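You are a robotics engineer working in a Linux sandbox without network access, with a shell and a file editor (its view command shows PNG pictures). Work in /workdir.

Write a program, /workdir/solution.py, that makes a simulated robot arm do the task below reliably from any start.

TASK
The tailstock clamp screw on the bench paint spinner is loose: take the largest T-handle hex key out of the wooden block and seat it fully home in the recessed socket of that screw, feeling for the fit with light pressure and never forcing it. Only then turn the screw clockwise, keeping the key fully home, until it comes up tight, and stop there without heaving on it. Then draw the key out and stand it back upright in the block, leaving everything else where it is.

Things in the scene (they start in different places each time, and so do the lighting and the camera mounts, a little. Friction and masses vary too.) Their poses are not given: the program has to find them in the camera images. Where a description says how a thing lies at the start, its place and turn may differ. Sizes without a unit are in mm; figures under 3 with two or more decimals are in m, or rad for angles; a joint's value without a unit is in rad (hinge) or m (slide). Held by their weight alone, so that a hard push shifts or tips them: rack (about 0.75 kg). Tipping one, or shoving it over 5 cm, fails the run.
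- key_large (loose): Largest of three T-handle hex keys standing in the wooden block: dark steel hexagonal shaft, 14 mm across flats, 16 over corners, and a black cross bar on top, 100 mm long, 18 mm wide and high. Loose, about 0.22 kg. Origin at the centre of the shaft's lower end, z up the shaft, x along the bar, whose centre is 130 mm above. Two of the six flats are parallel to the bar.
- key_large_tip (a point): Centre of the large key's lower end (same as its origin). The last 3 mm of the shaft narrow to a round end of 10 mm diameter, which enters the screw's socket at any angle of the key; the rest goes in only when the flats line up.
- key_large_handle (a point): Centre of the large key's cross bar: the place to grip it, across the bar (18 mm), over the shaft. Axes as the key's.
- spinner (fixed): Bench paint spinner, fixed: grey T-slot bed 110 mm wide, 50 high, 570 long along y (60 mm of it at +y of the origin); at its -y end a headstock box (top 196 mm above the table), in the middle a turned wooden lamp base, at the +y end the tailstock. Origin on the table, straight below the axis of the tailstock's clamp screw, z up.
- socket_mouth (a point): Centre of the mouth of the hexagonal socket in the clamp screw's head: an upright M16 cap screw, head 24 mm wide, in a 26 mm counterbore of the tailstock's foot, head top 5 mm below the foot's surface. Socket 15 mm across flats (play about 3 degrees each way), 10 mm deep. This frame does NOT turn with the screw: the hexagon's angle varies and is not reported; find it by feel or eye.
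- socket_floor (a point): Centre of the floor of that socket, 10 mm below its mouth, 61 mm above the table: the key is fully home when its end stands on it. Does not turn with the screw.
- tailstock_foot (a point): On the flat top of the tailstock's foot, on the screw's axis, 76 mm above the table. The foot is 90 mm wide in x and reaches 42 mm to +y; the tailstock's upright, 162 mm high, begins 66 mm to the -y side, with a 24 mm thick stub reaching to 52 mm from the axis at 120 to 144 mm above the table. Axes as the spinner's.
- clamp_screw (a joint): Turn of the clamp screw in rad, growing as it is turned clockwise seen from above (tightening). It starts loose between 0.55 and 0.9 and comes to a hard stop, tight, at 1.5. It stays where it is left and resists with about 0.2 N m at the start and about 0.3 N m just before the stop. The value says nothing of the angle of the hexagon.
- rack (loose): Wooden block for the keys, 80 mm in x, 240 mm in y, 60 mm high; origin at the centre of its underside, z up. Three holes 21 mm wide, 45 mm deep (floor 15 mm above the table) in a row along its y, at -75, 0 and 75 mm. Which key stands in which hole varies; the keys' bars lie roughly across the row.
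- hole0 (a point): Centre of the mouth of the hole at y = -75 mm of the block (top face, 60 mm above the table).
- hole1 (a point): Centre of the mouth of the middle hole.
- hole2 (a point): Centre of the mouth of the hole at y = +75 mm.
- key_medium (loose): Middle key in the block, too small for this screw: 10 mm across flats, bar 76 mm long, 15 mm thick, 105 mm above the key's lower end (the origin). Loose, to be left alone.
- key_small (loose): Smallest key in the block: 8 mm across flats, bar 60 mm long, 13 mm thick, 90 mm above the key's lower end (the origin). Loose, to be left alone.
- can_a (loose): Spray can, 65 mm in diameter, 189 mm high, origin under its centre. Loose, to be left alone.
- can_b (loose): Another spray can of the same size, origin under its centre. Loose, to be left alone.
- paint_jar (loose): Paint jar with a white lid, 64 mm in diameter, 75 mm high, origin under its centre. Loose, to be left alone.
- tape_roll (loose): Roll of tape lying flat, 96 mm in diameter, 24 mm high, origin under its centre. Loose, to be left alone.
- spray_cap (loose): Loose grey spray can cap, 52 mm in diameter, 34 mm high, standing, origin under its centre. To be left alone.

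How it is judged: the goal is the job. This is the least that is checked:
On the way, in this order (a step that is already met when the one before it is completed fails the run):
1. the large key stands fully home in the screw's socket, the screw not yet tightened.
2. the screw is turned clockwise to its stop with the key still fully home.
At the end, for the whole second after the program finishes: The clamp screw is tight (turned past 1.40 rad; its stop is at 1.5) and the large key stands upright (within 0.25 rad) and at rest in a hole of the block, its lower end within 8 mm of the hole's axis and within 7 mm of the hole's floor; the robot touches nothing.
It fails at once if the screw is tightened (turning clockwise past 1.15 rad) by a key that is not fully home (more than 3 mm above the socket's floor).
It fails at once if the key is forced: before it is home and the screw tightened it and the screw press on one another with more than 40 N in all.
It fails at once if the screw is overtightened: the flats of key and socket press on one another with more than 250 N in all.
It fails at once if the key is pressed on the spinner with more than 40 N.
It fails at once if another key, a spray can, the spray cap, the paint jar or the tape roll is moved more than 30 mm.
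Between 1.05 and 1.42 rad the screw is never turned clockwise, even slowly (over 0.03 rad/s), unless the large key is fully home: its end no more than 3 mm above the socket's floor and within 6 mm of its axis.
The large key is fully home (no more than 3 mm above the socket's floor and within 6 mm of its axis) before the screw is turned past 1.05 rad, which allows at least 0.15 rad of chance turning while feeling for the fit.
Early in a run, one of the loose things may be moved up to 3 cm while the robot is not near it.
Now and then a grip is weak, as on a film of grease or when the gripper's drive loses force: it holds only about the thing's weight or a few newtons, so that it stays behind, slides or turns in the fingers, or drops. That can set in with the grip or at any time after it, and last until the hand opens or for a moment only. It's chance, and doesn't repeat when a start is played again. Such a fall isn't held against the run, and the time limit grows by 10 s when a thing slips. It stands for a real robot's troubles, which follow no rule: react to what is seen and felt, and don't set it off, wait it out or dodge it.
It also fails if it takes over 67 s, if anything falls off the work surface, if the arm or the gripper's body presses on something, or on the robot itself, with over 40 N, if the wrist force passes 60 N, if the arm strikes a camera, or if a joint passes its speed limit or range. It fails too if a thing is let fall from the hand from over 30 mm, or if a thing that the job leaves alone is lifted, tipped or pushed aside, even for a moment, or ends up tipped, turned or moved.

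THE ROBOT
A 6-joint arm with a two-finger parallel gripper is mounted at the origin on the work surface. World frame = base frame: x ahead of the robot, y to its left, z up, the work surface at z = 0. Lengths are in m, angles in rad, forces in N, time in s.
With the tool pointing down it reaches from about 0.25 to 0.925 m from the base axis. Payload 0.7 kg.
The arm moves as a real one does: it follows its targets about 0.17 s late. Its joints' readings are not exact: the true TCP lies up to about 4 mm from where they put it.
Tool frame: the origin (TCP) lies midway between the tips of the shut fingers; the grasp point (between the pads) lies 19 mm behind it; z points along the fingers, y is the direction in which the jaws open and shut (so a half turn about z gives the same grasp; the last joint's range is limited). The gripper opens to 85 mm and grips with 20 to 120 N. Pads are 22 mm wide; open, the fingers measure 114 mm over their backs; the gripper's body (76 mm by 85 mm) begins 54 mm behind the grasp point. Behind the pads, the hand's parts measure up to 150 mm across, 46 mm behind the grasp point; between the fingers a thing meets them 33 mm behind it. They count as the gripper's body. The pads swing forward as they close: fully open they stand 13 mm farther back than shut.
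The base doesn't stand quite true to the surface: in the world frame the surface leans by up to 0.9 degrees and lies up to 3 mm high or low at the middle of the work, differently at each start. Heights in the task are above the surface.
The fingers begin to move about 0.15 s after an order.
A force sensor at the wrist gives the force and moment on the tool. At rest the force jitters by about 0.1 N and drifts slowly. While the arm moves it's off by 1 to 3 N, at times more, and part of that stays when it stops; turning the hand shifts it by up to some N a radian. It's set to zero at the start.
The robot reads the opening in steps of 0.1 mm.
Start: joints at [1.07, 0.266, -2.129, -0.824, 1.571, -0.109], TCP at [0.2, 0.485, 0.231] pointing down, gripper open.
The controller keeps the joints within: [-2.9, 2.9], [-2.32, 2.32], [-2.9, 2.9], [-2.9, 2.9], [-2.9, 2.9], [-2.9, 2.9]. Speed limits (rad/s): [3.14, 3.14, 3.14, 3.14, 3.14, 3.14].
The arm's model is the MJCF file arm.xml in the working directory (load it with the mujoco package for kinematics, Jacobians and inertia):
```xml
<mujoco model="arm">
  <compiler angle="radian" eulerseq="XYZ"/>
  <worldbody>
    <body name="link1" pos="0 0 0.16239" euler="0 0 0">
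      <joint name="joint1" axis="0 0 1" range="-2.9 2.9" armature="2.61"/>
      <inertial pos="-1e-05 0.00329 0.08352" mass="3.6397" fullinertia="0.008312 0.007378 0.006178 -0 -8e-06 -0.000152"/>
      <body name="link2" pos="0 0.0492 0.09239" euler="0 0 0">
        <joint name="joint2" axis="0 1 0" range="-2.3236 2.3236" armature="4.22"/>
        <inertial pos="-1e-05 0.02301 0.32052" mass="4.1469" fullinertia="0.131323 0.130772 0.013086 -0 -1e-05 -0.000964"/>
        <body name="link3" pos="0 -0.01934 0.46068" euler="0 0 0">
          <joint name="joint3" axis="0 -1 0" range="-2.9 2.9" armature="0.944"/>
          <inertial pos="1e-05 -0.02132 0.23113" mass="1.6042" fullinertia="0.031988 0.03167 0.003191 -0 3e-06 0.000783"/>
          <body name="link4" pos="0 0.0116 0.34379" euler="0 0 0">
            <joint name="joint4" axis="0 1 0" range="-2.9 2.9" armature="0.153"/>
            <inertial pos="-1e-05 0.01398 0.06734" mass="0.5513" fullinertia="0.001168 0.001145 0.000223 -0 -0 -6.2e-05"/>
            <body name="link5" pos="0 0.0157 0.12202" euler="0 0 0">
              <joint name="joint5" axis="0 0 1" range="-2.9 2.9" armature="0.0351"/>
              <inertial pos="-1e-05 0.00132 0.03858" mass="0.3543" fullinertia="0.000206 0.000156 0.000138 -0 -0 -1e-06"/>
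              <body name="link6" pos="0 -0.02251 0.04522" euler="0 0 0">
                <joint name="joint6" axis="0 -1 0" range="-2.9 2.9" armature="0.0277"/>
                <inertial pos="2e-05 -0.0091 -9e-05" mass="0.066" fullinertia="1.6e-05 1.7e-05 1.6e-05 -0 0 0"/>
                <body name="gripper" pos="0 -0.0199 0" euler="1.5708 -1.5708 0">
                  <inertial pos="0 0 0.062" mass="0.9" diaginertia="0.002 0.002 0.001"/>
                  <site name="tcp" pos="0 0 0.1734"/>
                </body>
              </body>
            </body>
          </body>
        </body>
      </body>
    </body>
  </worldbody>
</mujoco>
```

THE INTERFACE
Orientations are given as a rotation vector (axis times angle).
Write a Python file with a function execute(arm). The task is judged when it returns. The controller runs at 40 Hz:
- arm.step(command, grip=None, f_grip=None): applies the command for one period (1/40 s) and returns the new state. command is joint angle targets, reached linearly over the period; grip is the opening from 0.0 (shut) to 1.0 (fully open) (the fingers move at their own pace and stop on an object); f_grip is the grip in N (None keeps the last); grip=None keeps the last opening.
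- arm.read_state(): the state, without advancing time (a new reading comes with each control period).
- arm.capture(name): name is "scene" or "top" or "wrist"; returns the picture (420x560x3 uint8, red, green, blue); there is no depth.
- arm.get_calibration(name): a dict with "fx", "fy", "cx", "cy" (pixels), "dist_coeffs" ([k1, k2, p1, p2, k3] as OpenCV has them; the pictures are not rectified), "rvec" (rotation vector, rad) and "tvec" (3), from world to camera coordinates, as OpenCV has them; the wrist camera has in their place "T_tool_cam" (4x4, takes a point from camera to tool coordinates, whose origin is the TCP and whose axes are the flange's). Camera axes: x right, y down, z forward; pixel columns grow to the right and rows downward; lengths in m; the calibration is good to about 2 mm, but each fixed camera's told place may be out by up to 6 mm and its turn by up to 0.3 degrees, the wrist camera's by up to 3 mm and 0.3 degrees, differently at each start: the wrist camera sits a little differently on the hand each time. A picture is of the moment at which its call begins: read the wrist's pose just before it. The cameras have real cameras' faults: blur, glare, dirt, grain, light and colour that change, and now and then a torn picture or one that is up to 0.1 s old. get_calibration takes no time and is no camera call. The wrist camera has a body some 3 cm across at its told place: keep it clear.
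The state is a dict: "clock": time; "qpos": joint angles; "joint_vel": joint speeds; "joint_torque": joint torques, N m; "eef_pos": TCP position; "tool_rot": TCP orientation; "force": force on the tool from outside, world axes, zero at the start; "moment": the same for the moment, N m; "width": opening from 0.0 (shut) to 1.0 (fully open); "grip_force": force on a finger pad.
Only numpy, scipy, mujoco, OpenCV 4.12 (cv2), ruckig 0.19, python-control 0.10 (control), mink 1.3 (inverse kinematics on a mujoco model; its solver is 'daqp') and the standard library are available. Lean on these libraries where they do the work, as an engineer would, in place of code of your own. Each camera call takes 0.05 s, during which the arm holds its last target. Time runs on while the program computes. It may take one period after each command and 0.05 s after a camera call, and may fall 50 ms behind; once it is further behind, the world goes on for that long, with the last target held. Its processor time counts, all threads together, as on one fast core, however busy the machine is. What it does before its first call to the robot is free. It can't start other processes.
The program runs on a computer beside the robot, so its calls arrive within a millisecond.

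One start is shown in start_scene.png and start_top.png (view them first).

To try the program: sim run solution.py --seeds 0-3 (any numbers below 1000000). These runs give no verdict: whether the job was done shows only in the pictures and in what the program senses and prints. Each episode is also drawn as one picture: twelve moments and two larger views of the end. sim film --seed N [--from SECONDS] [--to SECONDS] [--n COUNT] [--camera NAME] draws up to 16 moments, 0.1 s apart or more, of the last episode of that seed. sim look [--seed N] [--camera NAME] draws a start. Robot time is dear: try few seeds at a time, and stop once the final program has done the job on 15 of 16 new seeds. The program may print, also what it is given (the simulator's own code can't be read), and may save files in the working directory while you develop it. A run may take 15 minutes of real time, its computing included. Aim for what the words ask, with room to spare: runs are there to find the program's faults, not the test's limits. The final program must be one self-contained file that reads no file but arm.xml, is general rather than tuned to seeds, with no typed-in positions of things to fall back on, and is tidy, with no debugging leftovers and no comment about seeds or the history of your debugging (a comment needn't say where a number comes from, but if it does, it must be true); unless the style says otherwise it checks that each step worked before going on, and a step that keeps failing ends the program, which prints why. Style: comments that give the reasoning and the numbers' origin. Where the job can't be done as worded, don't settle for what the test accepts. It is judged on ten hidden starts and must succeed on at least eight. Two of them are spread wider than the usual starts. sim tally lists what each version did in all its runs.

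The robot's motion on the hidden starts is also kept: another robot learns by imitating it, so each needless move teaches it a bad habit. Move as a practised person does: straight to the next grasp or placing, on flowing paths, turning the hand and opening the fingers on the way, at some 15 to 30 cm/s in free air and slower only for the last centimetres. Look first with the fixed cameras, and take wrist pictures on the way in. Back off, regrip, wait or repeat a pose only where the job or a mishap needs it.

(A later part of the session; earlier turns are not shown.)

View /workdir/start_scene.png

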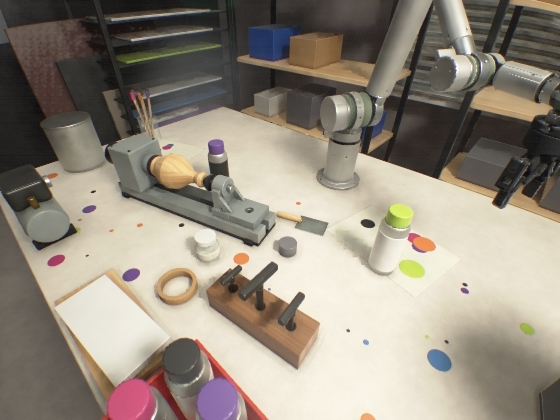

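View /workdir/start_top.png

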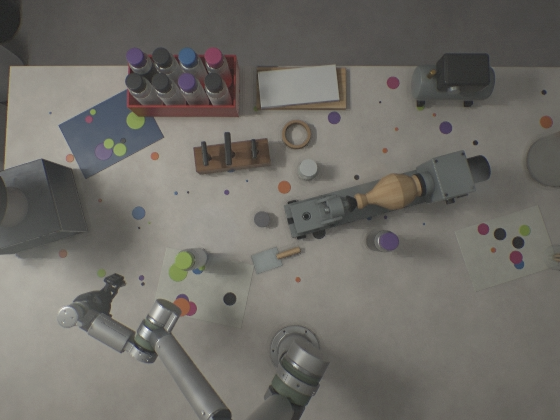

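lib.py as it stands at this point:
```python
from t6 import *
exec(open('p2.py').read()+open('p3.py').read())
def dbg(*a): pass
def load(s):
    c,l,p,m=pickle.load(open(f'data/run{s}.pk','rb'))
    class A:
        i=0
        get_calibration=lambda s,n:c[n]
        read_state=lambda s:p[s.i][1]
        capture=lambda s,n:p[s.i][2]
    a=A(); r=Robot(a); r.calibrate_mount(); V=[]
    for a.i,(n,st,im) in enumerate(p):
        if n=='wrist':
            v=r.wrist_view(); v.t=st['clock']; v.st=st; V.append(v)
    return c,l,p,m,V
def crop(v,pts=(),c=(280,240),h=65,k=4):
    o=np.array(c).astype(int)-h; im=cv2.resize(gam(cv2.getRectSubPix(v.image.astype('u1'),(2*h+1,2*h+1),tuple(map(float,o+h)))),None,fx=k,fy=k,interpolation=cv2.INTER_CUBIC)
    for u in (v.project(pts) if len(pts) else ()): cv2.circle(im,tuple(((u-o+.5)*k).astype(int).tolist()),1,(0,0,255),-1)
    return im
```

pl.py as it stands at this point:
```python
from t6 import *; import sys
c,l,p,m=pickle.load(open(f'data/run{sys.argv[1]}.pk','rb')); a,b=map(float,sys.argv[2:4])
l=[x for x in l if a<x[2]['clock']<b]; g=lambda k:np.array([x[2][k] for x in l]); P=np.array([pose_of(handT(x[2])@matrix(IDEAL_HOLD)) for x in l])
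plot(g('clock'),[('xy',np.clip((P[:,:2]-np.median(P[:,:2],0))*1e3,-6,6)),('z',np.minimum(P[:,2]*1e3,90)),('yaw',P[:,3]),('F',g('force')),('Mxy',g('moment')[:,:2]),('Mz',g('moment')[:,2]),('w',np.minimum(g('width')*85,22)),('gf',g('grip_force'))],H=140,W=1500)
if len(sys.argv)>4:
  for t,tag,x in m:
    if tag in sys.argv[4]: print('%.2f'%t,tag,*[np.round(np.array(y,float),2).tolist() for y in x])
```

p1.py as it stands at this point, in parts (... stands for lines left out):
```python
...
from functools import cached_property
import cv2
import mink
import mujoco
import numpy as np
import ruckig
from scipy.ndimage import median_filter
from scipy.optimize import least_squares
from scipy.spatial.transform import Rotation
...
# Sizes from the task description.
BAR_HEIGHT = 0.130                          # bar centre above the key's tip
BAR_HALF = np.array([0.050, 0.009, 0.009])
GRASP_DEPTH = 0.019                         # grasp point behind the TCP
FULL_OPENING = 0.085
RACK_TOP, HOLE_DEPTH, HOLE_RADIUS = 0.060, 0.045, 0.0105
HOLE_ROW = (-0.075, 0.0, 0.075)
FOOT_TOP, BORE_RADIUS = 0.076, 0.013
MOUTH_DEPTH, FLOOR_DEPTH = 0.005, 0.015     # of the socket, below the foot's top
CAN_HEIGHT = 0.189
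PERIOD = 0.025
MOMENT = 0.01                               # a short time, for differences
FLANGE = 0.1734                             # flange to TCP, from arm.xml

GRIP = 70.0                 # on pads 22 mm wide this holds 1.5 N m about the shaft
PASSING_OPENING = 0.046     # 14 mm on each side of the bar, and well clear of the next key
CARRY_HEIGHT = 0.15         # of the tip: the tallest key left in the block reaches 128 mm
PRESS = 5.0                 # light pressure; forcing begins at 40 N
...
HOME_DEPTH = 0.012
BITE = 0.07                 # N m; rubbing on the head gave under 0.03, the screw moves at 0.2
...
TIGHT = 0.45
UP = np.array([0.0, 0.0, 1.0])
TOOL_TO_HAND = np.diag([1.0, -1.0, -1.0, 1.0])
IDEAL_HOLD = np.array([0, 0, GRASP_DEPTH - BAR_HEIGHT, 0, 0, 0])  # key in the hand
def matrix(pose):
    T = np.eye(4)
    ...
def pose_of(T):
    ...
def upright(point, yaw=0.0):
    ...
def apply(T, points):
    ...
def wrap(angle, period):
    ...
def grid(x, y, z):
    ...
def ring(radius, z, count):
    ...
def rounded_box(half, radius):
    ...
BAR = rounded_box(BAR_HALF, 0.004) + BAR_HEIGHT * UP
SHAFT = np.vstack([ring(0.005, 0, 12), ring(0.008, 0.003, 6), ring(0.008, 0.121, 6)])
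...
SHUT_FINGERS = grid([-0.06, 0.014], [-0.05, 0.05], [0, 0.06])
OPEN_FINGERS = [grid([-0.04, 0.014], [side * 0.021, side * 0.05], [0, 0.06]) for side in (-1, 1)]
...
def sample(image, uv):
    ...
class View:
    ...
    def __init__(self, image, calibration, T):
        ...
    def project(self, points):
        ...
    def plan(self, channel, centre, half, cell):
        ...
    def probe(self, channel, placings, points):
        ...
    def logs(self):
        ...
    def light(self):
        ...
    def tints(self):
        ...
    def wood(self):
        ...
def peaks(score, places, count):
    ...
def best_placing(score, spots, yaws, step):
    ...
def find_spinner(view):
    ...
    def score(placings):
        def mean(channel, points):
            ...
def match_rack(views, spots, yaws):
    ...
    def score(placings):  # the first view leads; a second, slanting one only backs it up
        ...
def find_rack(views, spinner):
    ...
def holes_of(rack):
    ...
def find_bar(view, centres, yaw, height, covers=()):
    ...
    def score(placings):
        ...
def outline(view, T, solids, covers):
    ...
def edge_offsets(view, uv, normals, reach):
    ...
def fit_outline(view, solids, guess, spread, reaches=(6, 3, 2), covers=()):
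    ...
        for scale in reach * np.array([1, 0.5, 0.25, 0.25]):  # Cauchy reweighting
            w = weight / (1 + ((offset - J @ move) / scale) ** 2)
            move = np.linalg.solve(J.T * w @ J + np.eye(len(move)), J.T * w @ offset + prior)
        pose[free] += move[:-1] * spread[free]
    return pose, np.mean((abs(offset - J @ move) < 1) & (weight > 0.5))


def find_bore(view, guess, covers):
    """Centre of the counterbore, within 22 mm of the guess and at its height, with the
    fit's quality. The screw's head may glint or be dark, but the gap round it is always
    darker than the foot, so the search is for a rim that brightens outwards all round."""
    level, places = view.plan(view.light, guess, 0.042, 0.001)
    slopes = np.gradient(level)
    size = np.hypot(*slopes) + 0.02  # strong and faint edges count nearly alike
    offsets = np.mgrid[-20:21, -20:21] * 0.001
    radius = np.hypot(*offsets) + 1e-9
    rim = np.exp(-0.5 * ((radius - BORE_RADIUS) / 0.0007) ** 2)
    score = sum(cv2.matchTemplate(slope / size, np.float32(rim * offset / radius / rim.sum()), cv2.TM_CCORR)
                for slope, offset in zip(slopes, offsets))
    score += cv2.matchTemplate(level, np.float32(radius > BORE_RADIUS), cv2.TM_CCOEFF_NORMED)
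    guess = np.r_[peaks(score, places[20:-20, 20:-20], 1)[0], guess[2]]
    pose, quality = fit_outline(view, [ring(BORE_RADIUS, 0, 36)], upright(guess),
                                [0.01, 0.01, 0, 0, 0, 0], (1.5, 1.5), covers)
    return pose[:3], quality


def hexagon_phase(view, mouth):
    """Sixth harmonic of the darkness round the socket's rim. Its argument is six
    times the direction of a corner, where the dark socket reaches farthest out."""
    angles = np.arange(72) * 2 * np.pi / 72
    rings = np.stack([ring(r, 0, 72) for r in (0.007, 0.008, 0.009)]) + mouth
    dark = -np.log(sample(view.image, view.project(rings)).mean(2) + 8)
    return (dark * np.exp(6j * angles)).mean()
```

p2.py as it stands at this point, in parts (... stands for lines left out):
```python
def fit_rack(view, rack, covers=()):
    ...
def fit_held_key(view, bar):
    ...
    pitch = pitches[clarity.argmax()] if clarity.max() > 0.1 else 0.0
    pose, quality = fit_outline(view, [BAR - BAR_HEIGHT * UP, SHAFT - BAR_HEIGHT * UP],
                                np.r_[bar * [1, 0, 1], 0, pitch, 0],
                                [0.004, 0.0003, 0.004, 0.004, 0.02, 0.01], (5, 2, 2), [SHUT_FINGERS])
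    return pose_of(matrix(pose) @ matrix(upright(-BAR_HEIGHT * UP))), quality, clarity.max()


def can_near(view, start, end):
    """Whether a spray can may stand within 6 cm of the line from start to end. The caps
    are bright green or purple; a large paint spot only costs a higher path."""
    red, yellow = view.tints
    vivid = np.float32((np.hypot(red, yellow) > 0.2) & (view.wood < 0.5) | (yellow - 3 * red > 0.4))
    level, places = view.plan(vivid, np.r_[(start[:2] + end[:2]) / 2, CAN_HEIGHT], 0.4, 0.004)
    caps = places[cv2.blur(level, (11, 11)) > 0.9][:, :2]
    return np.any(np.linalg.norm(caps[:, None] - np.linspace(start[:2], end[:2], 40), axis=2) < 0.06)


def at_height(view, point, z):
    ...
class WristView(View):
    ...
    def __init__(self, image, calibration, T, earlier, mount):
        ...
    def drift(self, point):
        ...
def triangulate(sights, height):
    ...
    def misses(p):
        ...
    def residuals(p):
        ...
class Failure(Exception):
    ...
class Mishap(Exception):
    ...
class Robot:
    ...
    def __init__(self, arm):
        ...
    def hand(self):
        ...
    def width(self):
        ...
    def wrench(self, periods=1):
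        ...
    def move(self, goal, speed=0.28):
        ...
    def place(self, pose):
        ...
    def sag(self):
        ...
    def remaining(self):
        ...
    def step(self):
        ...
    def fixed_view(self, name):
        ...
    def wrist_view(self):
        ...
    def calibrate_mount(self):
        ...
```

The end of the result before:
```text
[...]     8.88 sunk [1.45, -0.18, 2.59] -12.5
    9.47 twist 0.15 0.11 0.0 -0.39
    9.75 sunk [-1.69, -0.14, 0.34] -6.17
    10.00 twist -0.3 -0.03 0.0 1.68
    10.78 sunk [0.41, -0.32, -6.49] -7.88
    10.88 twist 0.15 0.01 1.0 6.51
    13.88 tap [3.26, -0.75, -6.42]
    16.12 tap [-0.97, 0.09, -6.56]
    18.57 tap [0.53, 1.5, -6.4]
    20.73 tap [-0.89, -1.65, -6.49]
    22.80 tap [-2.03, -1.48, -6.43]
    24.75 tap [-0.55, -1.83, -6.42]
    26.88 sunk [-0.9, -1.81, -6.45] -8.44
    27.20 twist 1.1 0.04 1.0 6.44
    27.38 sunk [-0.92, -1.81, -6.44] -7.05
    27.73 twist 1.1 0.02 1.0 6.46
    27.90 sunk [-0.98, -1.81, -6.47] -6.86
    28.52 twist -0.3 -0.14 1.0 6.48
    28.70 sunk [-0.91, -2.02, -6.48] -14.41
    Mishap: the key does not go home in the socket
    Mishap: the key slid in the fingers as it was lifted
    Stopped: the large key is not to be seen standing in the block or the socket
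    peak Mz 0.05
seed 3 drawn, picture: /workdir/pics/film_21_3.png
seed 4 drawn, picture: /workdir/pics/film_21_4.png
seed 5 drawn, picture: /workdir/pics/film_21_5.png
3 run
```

```bash
cd /workdir; cat > hl.py <<'E'
from lib import *; import sys
np.set_printoptions(precision=1)
I=[]
for s in sys.argv[1:]:
    c,l,p,m,V=load(s); H=[x for x in m if x[1]=='hold']; print('seed',s)
    for t,tag,x in m:
        if tag=='hold' and t<19: print('%.1f'%t,x[0][[0,1,2,4]],x[1][::2],'%.2f %.2f'%x[2:])
        if tag in('rack','sight') and s=='4': print('%.1f'%t,tag,x[0],'%.2f'%x[1])
    for t,_,x in H[1:36:5]+H[-1:]:
        v=min(V,key=lambda v:abs(v.t+.05-t)).in_hand; T=matrix(x[0]/1e3); I.append(crop(v,apply(T,outline(v,T,[BAR,SHAFT],[SHUT_FINGERS])[0]),(265,220),50,4)); cv2.putText(I[-1],f'{s} {t:.1f}',(5,20),0,.7,(255,0,0),2)
mont(I,4)
E
python hl.py 3 4 5; python pl.py 0 0 30 hold | head -24; python hl.py 3 4 5 0 >/dev/null
```

View /workdir/m.png

```text
seed 3
3.4 [ -13.2   -2.3 -121.4   74.9] [-3.5  8.2] 0.77 0.34
3.8 [ -11.4   -0.5 -124.1   56.1] [-4.1  5.7] 0.76 0.40
4.0 [  -7.6    2.6 -124.8   27.9] [-4.   5.2] 0.90 0.19
4.1 [  -5.4    1.4 -126.     7.7] [-4.4  4. ] 0.84 0.25
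4.2 [  -1.7    1.8 -127.   -21. ] [-4.4  3. ] 0.87 0.42
4.4 [   2.2    0.5 -128.4  -52. ] [-4.6  1.4] 0.86 0.41
4.5 [   9.2   -0.1 -129.6 -106.7] [-4.7 -0.4] 0.73 0.99
4.7 [  13.6   -0.5 -130.3 -139.7] [-4.5 -1.6] 0.75 0.76
4.8 [  17.    -0.7 -130.4 -164. ] [-4.2 -2.1] 0.75 0.55
5.0 [  14.7    1.1 -130.9 -148.9] [-4.6 -2.4] 0.87 0.56
5.2 [  -2.8    2.3 -128.   -16. ] [-4.8  1.9] 0.88 0.33
5.3 [  -3.3    1.6 -127.    -9.5] [-4.5  2.9] 0.85 0.08
5.5 [  -2.3    1.6 -126.7  -15.8] [-4.4  3.3] 0.80 0.20
5.6 [  -2.2    0.8 -125.9    5.7] [-1.5  4.1] 0.91 0.64
5.8 [  -2.3    0.7 -125.3    7.6] [-1.3  4.7] 0.88 0.66
5.9 [  -0.3    1.3 -115.9    1.4] [-0.1 14.1] 1.00 0.67
6.0 [   0.2    1.1 -114.4    0.4] [ 0.3 15.6] 1.00 0.82
6.2 [   0.3    0.9 -114.2    0.4] [ 0.3 15.8] 1.00 0.78
6.3 [   0.4    1.  -114.2   -0.5] [ 0.3 15.8] 1.00 0.88
6.5 [   0.5    1.  -114.2   -1.3] [ 0.3 15.8] 0.97 1.04
6.7 [   0.2    1.1 -114.     1. ] [ 0.3 16. ] 1.00 0.63
6.8 [   0.5    1.2 -114.    -1.5] [ 0.3 16. ] 0.95 0.94
7.0 [   0.5    1.1 -114.1   -4.4] [-0.  15.9] 0.87 0.93
7.1 [   0.8    0.7 -114.2  -20.8] [-1.9 15.8] 0.85 0.88
7.2 [   0.7    0.8 -114.4  -21.6] [-2.1 15.6] 0.84 0.78
10.7 [   2.6    0.3 -116.2  -38.6] [-2.4 13.7] 0.78 0.56
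14.2 [   4.8    0.4 -115.5  -35.8] [ 0.1 14.4] 0.82 0.66
14.6 [   5.3    0.1 -115.7  -39.6] [ 0.1 14.2] 0.85 0.64
14.7 [   3.    -0.1 -115.2  -22. ] [ 0.2 14.8] 0.74 0.71
14.9 [   5.5    0.1 -113.3  -39.3] [ 0.4 16.6] 0.60 0.64
15.0 [   7.9   -0.1 -114.8  -58.1] [ 0.3 15. ] 0.83 0.61
15.2 [  11.6   -0.9 -116.3  -87.4] [ 0.2 13.2] 0.86 1.02
15.3 [  15.4   -1.1 -117.1 -116.7] [ 0.3 12. ] 0.81 0.93
15.5 [  22.5   -1.4 -118.2 -170.9] [0.4 9.9] 0.85 0.53
15.6 [  -0.     1.1 -114.7    0.7] [ 0.1 15.3] 0.96 0.64
15.8 [   0.3    0.9 -113.9   -1.4] [ 0.2 16.1] 1.00 1.16
15.9 [   0.5    0.9 -113.9   -1.5] [ 0.3 16.1] 1.00 1.04
16.1 [   0.4    0.8 -114.1   -0.8] [ 0.3 15.9] 1.00 0.86
16.2 [   0.4    1.  -113.9   -2. ] [ 0.1 16.1] 0.92 0.88
16.4 [   0.7    0.6 -113.6   -1.7] [ 0.5 16.4] 1.00 0.81
16.5 [   0.6    0.7 -113.7   -1.4] [ 0.4 16.3] 1.00 0.82
16.7 [   0.5    0.8 -114.1   -1.4] [ 0.3 15.9] 0.94 0.83
16.8 [   1.4    1.3 -113.9   -5.8] [ 0.6 16.1] 0.92 0.30
17.0 [   0.8    0.7 -113.3  -17. ] [-1.4 16.7] 0.87 0.17
17.1 [   1.4    0.8 -113.4  -23.1] [-1.6 16.5] 0.82 0.40
17.3 [   1.1    0.6 -114.1  -21.5] [-1.7 15.9] 0.93 0.44
17.4 [  20.2    0.2 -118.  -170.2] [-1.8 10.2] 0.74 0.64
17.6 [  21.4   -0.9 -119.1 -180.4] [-2.   8.7] 0.85 0.86
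17.7 [  18.    -1.  -119.3 -155.5] [-2.1  9.2] 0.76 0.68
17.9 [  15.6   -1.  -118.9 -137.2] [-2.1  9.9] 0.76 1.00
seed 4
1.6 rack [526.4 377.9 -26.8] 0.77
1.6 sight [527.1 305.1  17.  249.7] 0.78
1.8 rack [526.9 378.6 -30.6] 0.83
1.8 sight [527.9 304.9  17.5 247.7] 0.91
1.9 rack [527.3 378.9 -26.9] 0.81
1.9 sight [528.2 304.6  17.7 245.8] 0.86
2.0 rack [523.  377.1 -33.5] 0.84
2.0 sight [529.1 445.9   2.5  58.1] 0.73
2.2 rack [522.5 377.8 -32.8] 0.84
2.2 sight [525.9 305.1  12.1 253.4] 0.85
2.4 rack [522.6 378.2 -33.1] 0.86
2.4 sight [525.7 305.1  11.9 252.1] 0.85
3.6 [  -9.6   -0.2 -112.8   77.6] [ 0.5 16.8] 0.79 0.64
4.0 [  -8.     1.5 -113.2   65.1] [ 0.4 16.5] 0.97 0.58
4.1 [  -4.5    1.3 -114.5   35.6] [ 0.1 15.4] 0.92 0.87
4.3 [  -2.3    0.7 -115.7   16.4] [-0.1 14.3] 0.91 0.84
4.4 [  -0.    -0.1 -116.6   -3.8] [-0.5 13.4] 0.74 0.84
4.6 [   4.6   -0.6 -117.5  -40.7] [-0.7 12.4] 0.79 0.87
4.7 [   9.8   -1.4 -118.5  -81.8] [-0.8 11. ] 0.81 0.98
4.9 [  14.7   -1.6 -119.4 -118.5] [-0.6  9.7] 0.77 0.80
5.0 [  18.    -2.  -120.1 -145.2] [-0.8  8.5] 0.75 0.53
5.2 [  18.8    0.  -120.5 -152.4] [-0.9  8. ] 0.73 0.60
5.3 [  -1.8   -0.2 -116.1    9.6] [-0.6 13.9] 0.96 0.56
5.5 [  -1.3   -0.3 -114.6   10. ] [ 0.  15.4] 0.96 0.27
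5.6 [  -1.5   -0.5 -114.2   10.6] [-0.1 15.7] 1.00 0.52
5.8 [  -1.5    0.8 -114.8   10.7] [-0.2 15.2] 0.95 0.90
5.9 [  -1.5    0.6 -114.7   22.6] [ 1.4 15.3] 0.94 0.88
6.1 [  -1.8    0.6 -114.5   25.6] [ 1.5 15.4] 0.95 0.80
6.2 [  -1.5   -0.2 -113.9   26.7] [ 2. 16.] 0.84 0.29
6.4 [  -1.9   -0.2 -114.    14.4] [-0. 16.] 0.89 0.63
6.5 [  -1.6    0.6 -114.6   10.2] [-0.3 15.4] 0.96 0.94
6.7 [  -1.5    0.7 -114.7   22.1] [ 1.4 15.3] 0.94 0.91
6.8 [  -1.6   -0.1 -114.1   26.3] [ 1.8 15.8] 0.91 0.61
7.0 [  -1.6    0.7 -114.1   24.4] [ 1.6 15.8] 0.89 0.94
7.1 [  -1.5    0.4 -114.2   23.6] [ 1.6 15.8] 0.92 0.93
7.3 [  -1.5    0.2 -114.2   23.5] [ 1.5 15.8] 0.90 0.96
7.4 [  -1.4    0.1 -114.    21.5] [ 1.4 16. ] 0.86 0.99
10.2 [   1.6    0.3 -116.3  -13. ] [-0.1 13.6] 0.77 0.31
13.4 [   0.    -0.8 -115.7   -0.4] [-0.  14.3] 0.89 0.56
13.8 [   4.1   -0.7 -116.2  -26.6] [ 0.6 13.8] 0.82 0.63
13.9 [   5.    -0.6 -116.5  -36. ] [ 0.3 13.4] 0.82 0.55
14.1 [   5.6   -1.2 -116.2  -43.1] [ 0.  13.7] 0.77 0.73
14.2 [   7.9   -1.1 -116.4  -59.7] [ 0.1 13.4] 0.81 1.36
14.3 [  11.1   -1.5 -116.9  -85.2] [ 0.1 12.6] 0.74 1.34
14.5 [  16.2   -1.7 -117.9 -123.7] [ 0.2 11.1] 0.82 0.77
14.7 [  -1.6    0.6 -114.5   14.4] [ 0.3 15.5] 0.91 0.56
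14.8 [  -0.7    0.4 -113.9   17.2] [ 1.5 16.1] 0.93 0.84
14.9 [  -1.5    0.5 -114.2   23.8] [ 1.6 15.8] 0.92 1.17
15.1 [  -1.7    0.4 -114.4   25.6] [ 1.6 15.6] 0.80 1.00
15.2 [  -1.    -0.2 -113.2   24.2] [ 2.1 16.8] 0.88 0.35
15.4 [  -1.1   -0.1 -113.3   23.5] [ 2.  16.6] 0.87 0.32
15.6 [  -1.4    0.4 -113.8   23.8] [ 1.7 16.1] 0.99 0.90
15.7 [  -1.5    0.5 -113.9   23.9] [ 1.6 16.1] 1.00 0.98
15.8 [  -1.5    0.6 -114.5   21.3] [ 1.3 15.5] 0.85 0.87
15.8 rack [524.9 377.6 -40.8] 0.87
16.0 [  -1.    -0.6 -114.     9.4] [ 0.2 16. ] 0.99 0.40
16.0 rack [526.8 377.4 -40.6] 0.87
16.1 [  -1.    -0.4 -114.2    9.6] [ 0.2 15.8] 0.86 0.27
16.1 rack [525.  380.3 -40.2] 0.89
16.3 [  -0.9   -0.2 -114.5    5.2] [-0.2 15.5] 0.94 0.70
16.3 rack [524.1 378.1 -38.5] 0.85
16.4 [  -0.5   -0.  -114.7    3.4] [-0.1 15.3] 0.92 0.63
16.4 rack [522.8 377.  -39.6] 0.82
16.6 [  20.8   -1.4 -119.2 -164. ] [-0.4  9.1] 0.82 0.88
16.6 rack [521.9 376.4 -38.7] 0.83
16.8 [  16.9   -1.8 -120.2 -136.6] [-0.8  8.5] 0.76 0.94
16.8 rack [522.1 376.2 -39.7] 0.83
16.9 [  16.    -1.9 -120.  -129.2] [-0.8  8.9] 0.81 1.11
16.9 rack [522.2 377.2 -39.6] 0.88
17.8 [   2.7   -0.4 -118.6  -28. ] [-0.9 11.3] 0.86 1.16
18.1 [   5.2    0.3 -118.2  -46.2] [-0.8 11.7] 0.80 1.10
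18.3 [   5.3   -0.2 -118.   -46.3] [-0.7 11.8] 0.81 0.93
18.4 [   6.4   -0.7 -118.1  -54.6] [-0.7 11.7] 0.81 1.16
18.6 [   8.6   -1.1 -118.4  -72.1] [-0.7 11.2] 0.87 1.25
18.6 rack [521.3 376.9 -66.9] 0.93
18.8 [  11.9   -1.6 -119.2  -98.8] [-0.9 10.1] 0.82 1.12
18.8 rack [520.7 376.1 -66.6] 0.91
18.9 [  15.5   -1.6 -119.8 -125.8] [-0.8  9.1] 0.77 0.88
18.9 rack [519.1 375.6 -66.1] 0.89
19.1 rack [524.6 376.9 -67. ] 0.88
19.2 rack [518.9 375.2 -66.3] 0.87
19.4 rack [520.3 376.2 -66.5] 0.90
19.5 rack [520.6 376.6 -66.4] 0.94
22.5 rack [516.7 375.5 -70.3] 0.88
22.5 sight [502.1 292.1  15.3 254.2] 0.24
22.7 rack [516.8 375.5 -70. ] 0.86
22.7 sight [502.5 291.9  17.2 265.6] 0.20
22.8 rack [516.3 375.6 -69.9] 0.88
22.8 sight [502.1 292.1  17.4 285.2] 0.25
23.0 rack [516.7 375.5 -69.9] 0.85
23.0 sight [501.7 292.6  16.8 285.6] 0.24
seed 5
3.7 [ -10.3   -0.8 -108.2   76.6] [-0.3 21.5] 0.78 1.16
4.1 [  -9.    -0.1 -107.9   68.1] [-0.1 21.8] 0.76 1.06
4.2 [  -5.5    0.5 -108.6   41.1] [-0.2 21.3] 0.82 1.27
4.4 [  -1.2    0.6 -109.5    9.3] [ 0.1 20.5] 0.83 1.40
4.5 [   2.2   -0.4 -110.7  -18.1] [-0.2 19.2] 0.76 1.40
4.7 [   7.    -0.2 -112.1  -56.1] [-0.3 17.7] 0.90 1.33
4.8 [  11.8   -1.1 -113.1  -94.5] [-0.5 16.3] 0.82 1.03
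5.0 [  16.    -1.7 -114.2 -127. ] [-0.5 14.8] 0.70 0.79
5.1 [  18.1   -1.4 -114.6 -142.5] [-0.3 14.1] 0.75 1.00
5.3 [  14.3    0.1 -114.5 -113.4] [-0.5 14.7] 0.77 0.51
5.4 [  -0.     0.2 -111.2   -1.7] [-0.2 18.8] 0.89 0.54
5.6 [   0.9    1.4 -109.7   -6.6] [ 0.  20.2] 0.85 -0.27
5.7 [   1.4    1.7 -109.8    3.5] [ 1.9 20.2] 0.96 0.41
5.9 [   0.9    2.  -110.2    5.6] [ 1.6 19.8] 0.85 0.37
6.0 [  -0.4    0.8 -110.2   13.6] [ 1.4 19.7] 0.89 0.79
6.2 [  -0.4    0.8 -110.3    1.5] [-0.2 19.7] 0.89 0.81
6.3 [  -0.3    0.8 -110.2   12.1] [ 1.3 19.8] 0.95 0.77
6.5 [  -0.2    0.7 -110.1    1.7] [ 0.1 19.9] 0.83 0.47
6.6 [  -0.2    1.  -110.    12.2] [ 1.4 20. ] 0.85 0.66
6.8 [  -0.6    1.1 -110.6    9.2] [ 0.6 19.4] 0.81 1.01
6.9 [  -0.1    0.7 -110.2   12.8] [ 1.5 19.8] 0.94 0.78
7.1 [   0.1    0.2 -109.4   12.1] [ 1.7 20.6] 0.77 0.80
7.2 [   1.9    0.6 -102.8   -8.8] [ 0.7 27.2] 0.76 0.85
7.4 [  3.2   0.7 -98.3 -14. ] [ 1.4 31.7] 0.76 0.94
7.5 [  4.5   0.8 -92.  -17.8] [ 2.2 38. ] 0.72 0.95
10.7 [  3.    1.2 -94.8  -8.5] [ 1.9 35.2] 0.68 0.06
13.7 [  1.8  -2.5 -99.1  -2.8] [ 1.4 30.9] 0.45 0.09
15.9 [  8.7   0.7 -97.4 -56.2] [ 1.4 32.4] 0.68 0.18
18.4 [  6.4  -0.1 -98.4 -38.7] [ 1.4 31.5] 0.74 0.18
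3.78 hold [-10.41, -0.85, -109.15, 2.5, 81.13, -7.7] [0.12, 0.17, 20.42] 0.65 0.37
4.16 hold [-5.46, -0.79, -110.02, 2.44, 42.1, -7.3] [0.01, 0.18, 19.86] 0.6 0.64
4.31 hold [-4.62, -1.36, -110.61, 2.48, 35.26, -11.42] [-0.04, 0.14, 19.3] 0.6 0.63
4.46 hold [-1.6, 0.39, -110.89, 2.16, 14.69, 1.13] [0.31, 0.24, 19.1] 0.76 0.54
4.61 hold [1.09, -0.0, -111.65, 1.5, -7.16, -1.46] [0.15, 0.19, 18.35] 0.68 0.49
4.76 hold [7.05, 0.56, -112.64, 0.45, -54.29, 3.71] [-0.0, 0.07, 17.17] 0.83 0.74
4.91 hold [12.21, -0.13, -112.85, -0.2, -93.01, -1.4] [0.14, 0.05, 16.59] 0.78 1.13
5.06 hold [16.59, -0.82, -113.03, -0.46, -124.77, -6.36] [0.41, 0.01, 15.95] 0.74 1.14
5.21 hold [19.71, -1.15, -113.39, -0.4, -148.65, -8.67] [0.46, -0.02, 15.17] 0.72 1.02
5.36 hold [21.36, 0.76, -113.9, -0.1, -162.83, 6.29] [0.28, -0.06, 14.37] 0.7 0.38
5.51 hold [1.3, 1.15, -110.92, 1.71, -8.7, 6.87] [0.17, 0.26, 19.07] 0.88 0.26
5.66 hold [1.68, 0.92, -110.17, 0.88, -9.78, 5.94] [0.4, 0.14, 19.82] 0.91 0.24
5.81 hold [1.33, 0.85, -110.06, 0.96, -7.15, 5.28] [0.4, 0.16, 19.94] 0.94 0.15
5.96 hold [1.18, 1.05, -110.01, 0.99, -5.9, 6.84] [0.41, 0.16, 19.98] 0.95 0.26
6.11 hold [1.03, 1.26, -110.16, -0.08, -6.14, 9.23] [0.24, 0.06, 19.83] 0.96 0.5
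6.26 hold [1.26, 1.28, -110.19, -0.8, -7.76, 9.68] [0.25, 0.03, 19.8] 0.91 0.42
6.41 hold [19.11, 0.32, -113.06, -0.37, -144.17, 3.74] [0.43, -0.16, 15.59] 0.77 0.42
6.56 hold [1.27, 1.34, -110.59, 0.57, -8.75, 9.18] [0.13, 0.15, 19.4] 0.89 0.5
6.71 hold [1.44, 1.33, -110.16, -0.64, -9.4, 10.13] [0.22, 0.02, 19.82] 0.89 0.59
9.56 hold [0.22, 0.83, -110.43, 0.13, 1.28, 5.58] [0.38, 0.1, 19.57] 0.85 0.28
13.33 hold [0.86, 0.64, -110.46, -0.36, -4.5, 4.43] [0.27, 0.06, 19.53] 0.75 0.38
13.71 hold [1.97, -1.62, -110.94, 0.29, -13.67, -12.48] [0.19, 0.0, 19.03] 0.67 0.29
13.86 hold [5.51, 0.93, -111.07, -0.73, -39.21, 6.98] [0.41, 0.03, 18.82] 0.84 0.42
14.01 hold [3.67, 1.16, -109.98, 0.11, -24.38, 8.41] [0.5, 0.07, 19.98] 0.86 0.52
```

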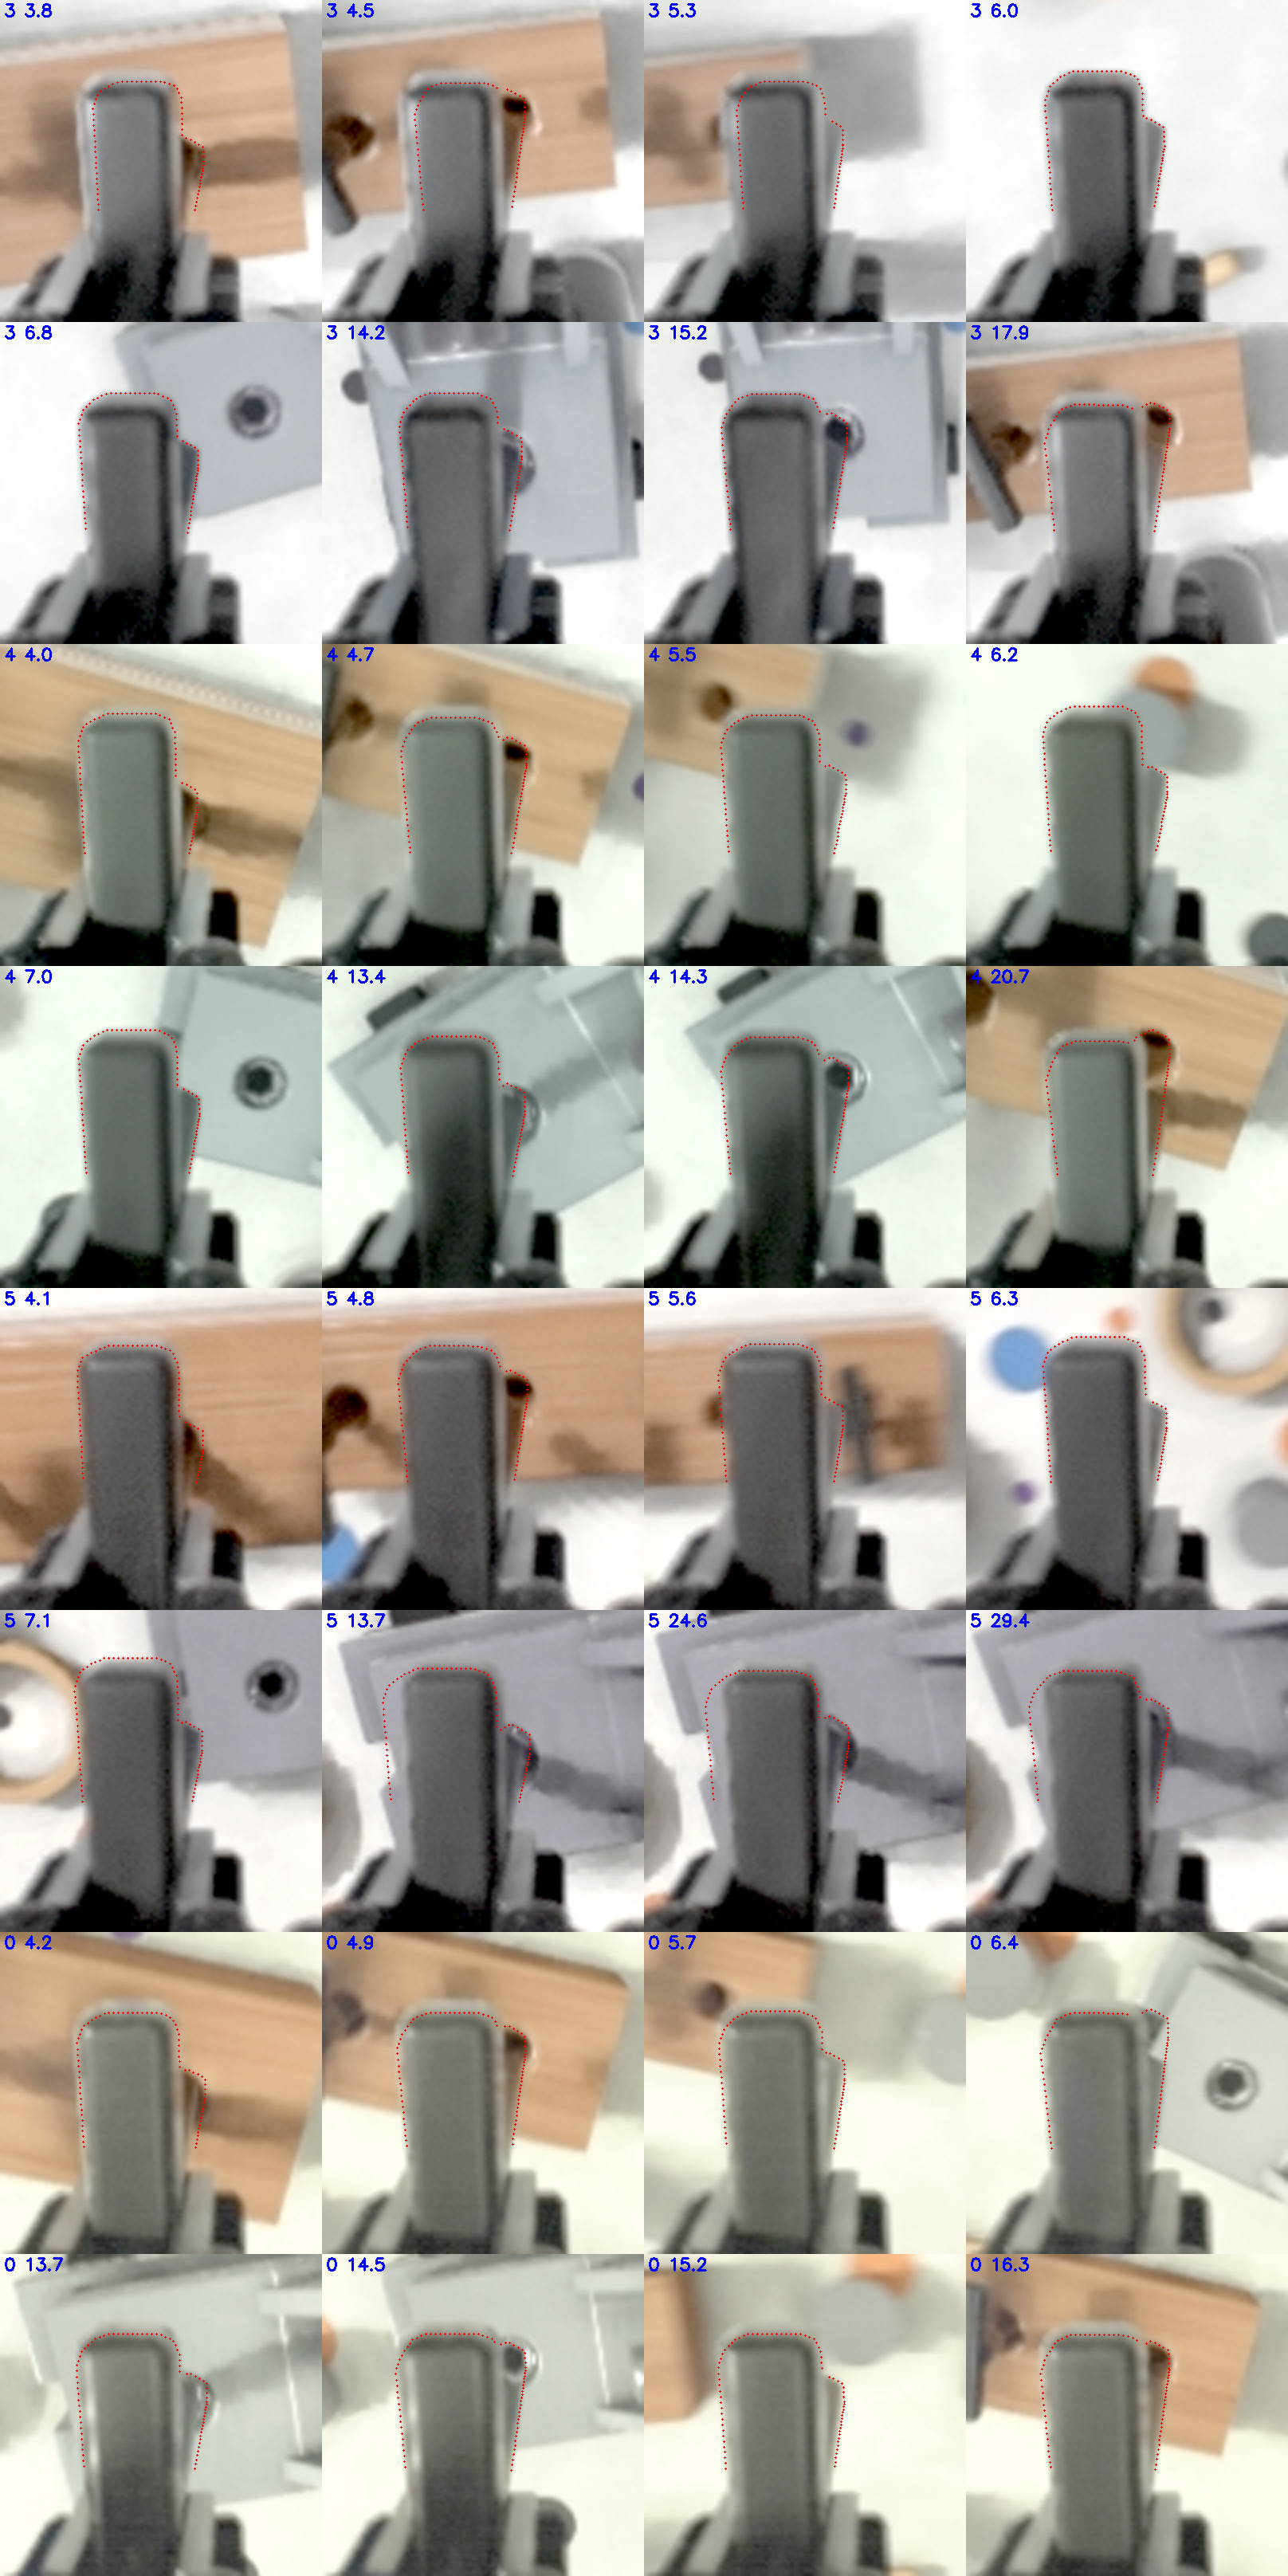

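```bash
cd /workdir; python - <<'E'
s=open('p1.py').read()
a=s.index('def find_bore'); b=s.index('def hexagon_phase')
t=s[a:b].replace('radius','distance').replace('BORE_RADIUS','radius').replace('find_bore(view, guess, covers)','find_opening(view, guess, radius, covers)').replace('Centre of the counterbore, within','Centre of a round hole, within')
open('p1.py','w').write(s[:a]+t+s[b:])
s=open('p2.py').read()
s=s.replace('def can_near','''def bar_end(view):
    """Fine detail of the held bar's near end, from a view in hand coordinates."""
    u, v = view.project(np.array([0.045, -0.001, GRASP_DEPTH + BAR_HALF[2]])).astype(int)
    patch = view.logs[1][v - 28:v + 29, u - 28:u + 29]
    return np.tanh((patch - cv2.GaussianBlur(patch, (0, 0), 2)) / 0.05)


def bar_shift(before, after):
    """How many pixels (right, down) the bar's end has moved; 0 if it cannot be told.
    Unlike the silhouette, its shading hardly depends on what lies behind it."""
    match = cv2.matchTemplate(after, before[14:-14, 14:-14], cv2.TM_CCOEFF_NORMED)
    _, best, _, place = cv2.minMaxLoc(match)
    return np.subtract(place, 14) * (best > max(0.5, match[13:16, 13:16].max() + 0.1))


def can_near''',1)
open('p2.py','w').write(s)
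E
cat > t10.py <<'E'
from lib import *
for s in (0,1,2,3,4,5):
    c,l,p,m,V=load(s); V=[v for v in V if v.st['grip_force']>40]; r=bar_end(V[0].in_hand); o=[]
    for v in V:
        mt=cv2.matchTemplate(bar_end(v.in_hand), r[14:-14, 14:-14], cv2.TM_CCOEFF_NORMED); _,b,_,pl=cv2.minMaxLoc(mt); o.append('%d,%d:%d'%(pl[0]-14,pl[1]-14,b*10))
    print(s,*o)
    if s<5:
        k=apply(V[0].hand,IDEAL_HOLD[:3])+.045*UP; S=[]
        for v in V:
            g=np.linalg.norm(v.hand[:2,3]-k[:2])
            if 12<v.t<(17.5 if s==4 else 30) and g<.22:
                o,q=find_opening(v,k,HOLE_RADIUS,[apply(v.hand@matrix(IDEAL_HOLD),x) for x in (BAR,SHAFT)]); print('   %.0f'%(g*1e3),(o-k)[:2]*1e3,round(q,2))
                if q>.65 and g>.05: S.append((v,o))
        if S: o,n=triangulate(S,k[2]); print((o-k)*1e3,n)
E
python t10.py; python pl.py 3 8 15.5
```

View /workdir/m.png

```text
0 0,0:10 0,0:9 0,0:9 0,0:9 0,0:9 0,0:9 0,0:9 0,0:9 0,0:9 0,0:8 0,0:9 0,0:9 0,0:8 0,0:8 0,0:8 0,0:8 0,0:8 0,0:8 0,0:8 -1,0:7 0,0:6 0,0:7 0,0:7 0,0:7 0,0:7 0,0:7 0,0:7 0,0:7 0,0:7 0,0:7 0,0:7 0,0:8 0,0:9 0,0:9 0,0:9 0,0:9 0,0:8 0,0:9 0,0:9
   210 [-4.79  5.55] 0.92
   169 [-5.13  6.02] 0.92
   127 [-4.58  5.67] 0.96
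   86 [-4.27  5.58] 0.96
   49 [-3.54  3.3 ] 0.73
   26 [-8. -6.] 0.0
   13 [-12.   5.] 0.0
   6 [-3.09  3.11] 0.87
   3 [-2.69  3.53] 0.93
   2 [-2.87  2.85] 1.0
[-3.7   3.88  0.38] 4
1 0,0:10 0,0:9 0,0:9 0,0:8 0,0:8 0,0:8 0,0:9 0,0:8 0,0:8 0,0:9 0,0:8 0,0:8 0,0:7 0,-1:7 0,-1:7 0,-1:7 0,-1:7 0,-1:7 0,-1:8 0,-1:8 0,0:8 0,0:8 0,1:6 0,1:6 0,1:7 0,1:7 0,1:7 0,0:7 0,0:7 0,0:7 0,0:8
   195 [-18.79 -21.28] 0.38
   139 [-22.  -3.] 0.0
   83 [4. 3.] 0.0
2 0,0:10 0,0:9 0,0:9 0,0:9 0,0:9 0,0:8 0,0:8 0,0:8 0,0:8 -1,0:7 -1,0:7 -1,0:7 0,0:6 0,-4:5 -1,-3:5 -1,-1:4 1,-3:3 0,-4:5 0,-3:5 0,-3:6 0,-3:6 1,-1:5 -1,-2:4 -1,-1:4 8,-3:4 -2,-1:5 -1,-2:4 -1,-1:4 0,-1:5 0,0:6 0,-1:6
   171 [-7.18  4.07] 1.0
   115 [-6.2   3.68] 0.96
   62 [-6.23  3.1 ] 0.9
[-6.13  1.38  0.66] 3
3 0,0:10 0,0:9 0,0:9 0,0:9 0,0:9 0,0:9 0,0:9 0,0:9 0,0:9 0,0:9 0,0:9 0,0:9 0,0:9 0,0:8 0,0:7 0,-1:6 0,-1:6 0,-1:6 0,0:6 -1,0:6 -1,-1:7 -1,0:7 -1,0:7 0,0:7 0,0:7 0,0:7 -1,0:4 7,0:4 -1,0:4 -5,0:4 -5,0:4 -5,0:4 -5,0:4 -5,0:4 -1,0:4 0,0:4 -5,0:4 0,0:5 0,0:5 -1,0:5 0,0:5 0,0:6 0,0:7 0,0:8 0,0:9 0,0:9 0,0:9 0,0:9 0,0:9 0,0:9
   202 [ -2.83 -10.85] 0.55
   159 [-10.71  10.07] 1.0
   118 [-3.41  1.05] 0.91
   78 [-3.08  0.76] 1.0
   46 [13.  0.] 0.0
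   23 [-6.  3.] 0.0
   9 [-2.39  1.36] 1.0
   5 [-2.34  0.81] 1.0
   1 [-2.29  0.23] 0.95
   1 [-2.26  1.01] 0.94
[-2.45 -0.69  0.14] 2
4 0,0:10 0,0:9 0,0:9 0,0:9 0,0:9 0,0:9 0,0:9 0,0:9 0,0:9 0,0:8 0,0:8 0,0:8 0,0:8 0,0:7 0,0:6 0,-1:6 0,0:7 0,0:7 0,0:7 0,0:6 0,0:6 0,0:7 0,0:7 0,0:6 0,0:7 0,0:7 0,0:7 0,0:7 0,0:7 0,0:7 0,0:7 0,0:7 0,0:7 0,0:7 0,0:7 0,-1:7 0,-1:7 0,0:6 0,0:6 0,-1:6 0,-1:6 0,0:7 0,0:8 0,0:8 0,0:8 0,0:9 0,0:8 0,0:8 0,0:9 0,0:9 0,0:9 0,0:9 0,0:9 0,0:9 0,0:9 0,0:9 0,0:9 0,0:8 0,0:9 0,0:9 0,0:8 0,0:9
   192 [-11.08  17.41] 1.0
   150 [-4.14  0.28] 1.0
   108 [-3.91  0.61] 1.0
   68 [-3.23  0.9 ] 0.95
   36 [ -9. -12.] 0.0
   15 [20.16 23.38] 0.77
   9 [-3.06  0.25] 0.95
   5 [-2.53 -0.17] 0.95
   6 [-2.34  0.17] 0.94
[-3.79 -0.53 -1.63] 3
5 0,0:9 0,0:9 0,0:9 0,0:9 0,0:9 0,0:9 0,0:9 0,0:9 0,0:8 0,0:9 0,0:9 0,0:8 0,0:8 0,0:7 0,0:8 0,0:8 0,0:7 0,0:8 0,0:8 0,0:8 0,0:7 0,0:8 0,0:7 0,0:7 0,0:8 0,0:8 0,0:8 0,0:8 0,0:8 0,0:8 0,0:8 0,0:8 0,0:8 0,0:8 0,1:8 0,1:8 0,0:8
```

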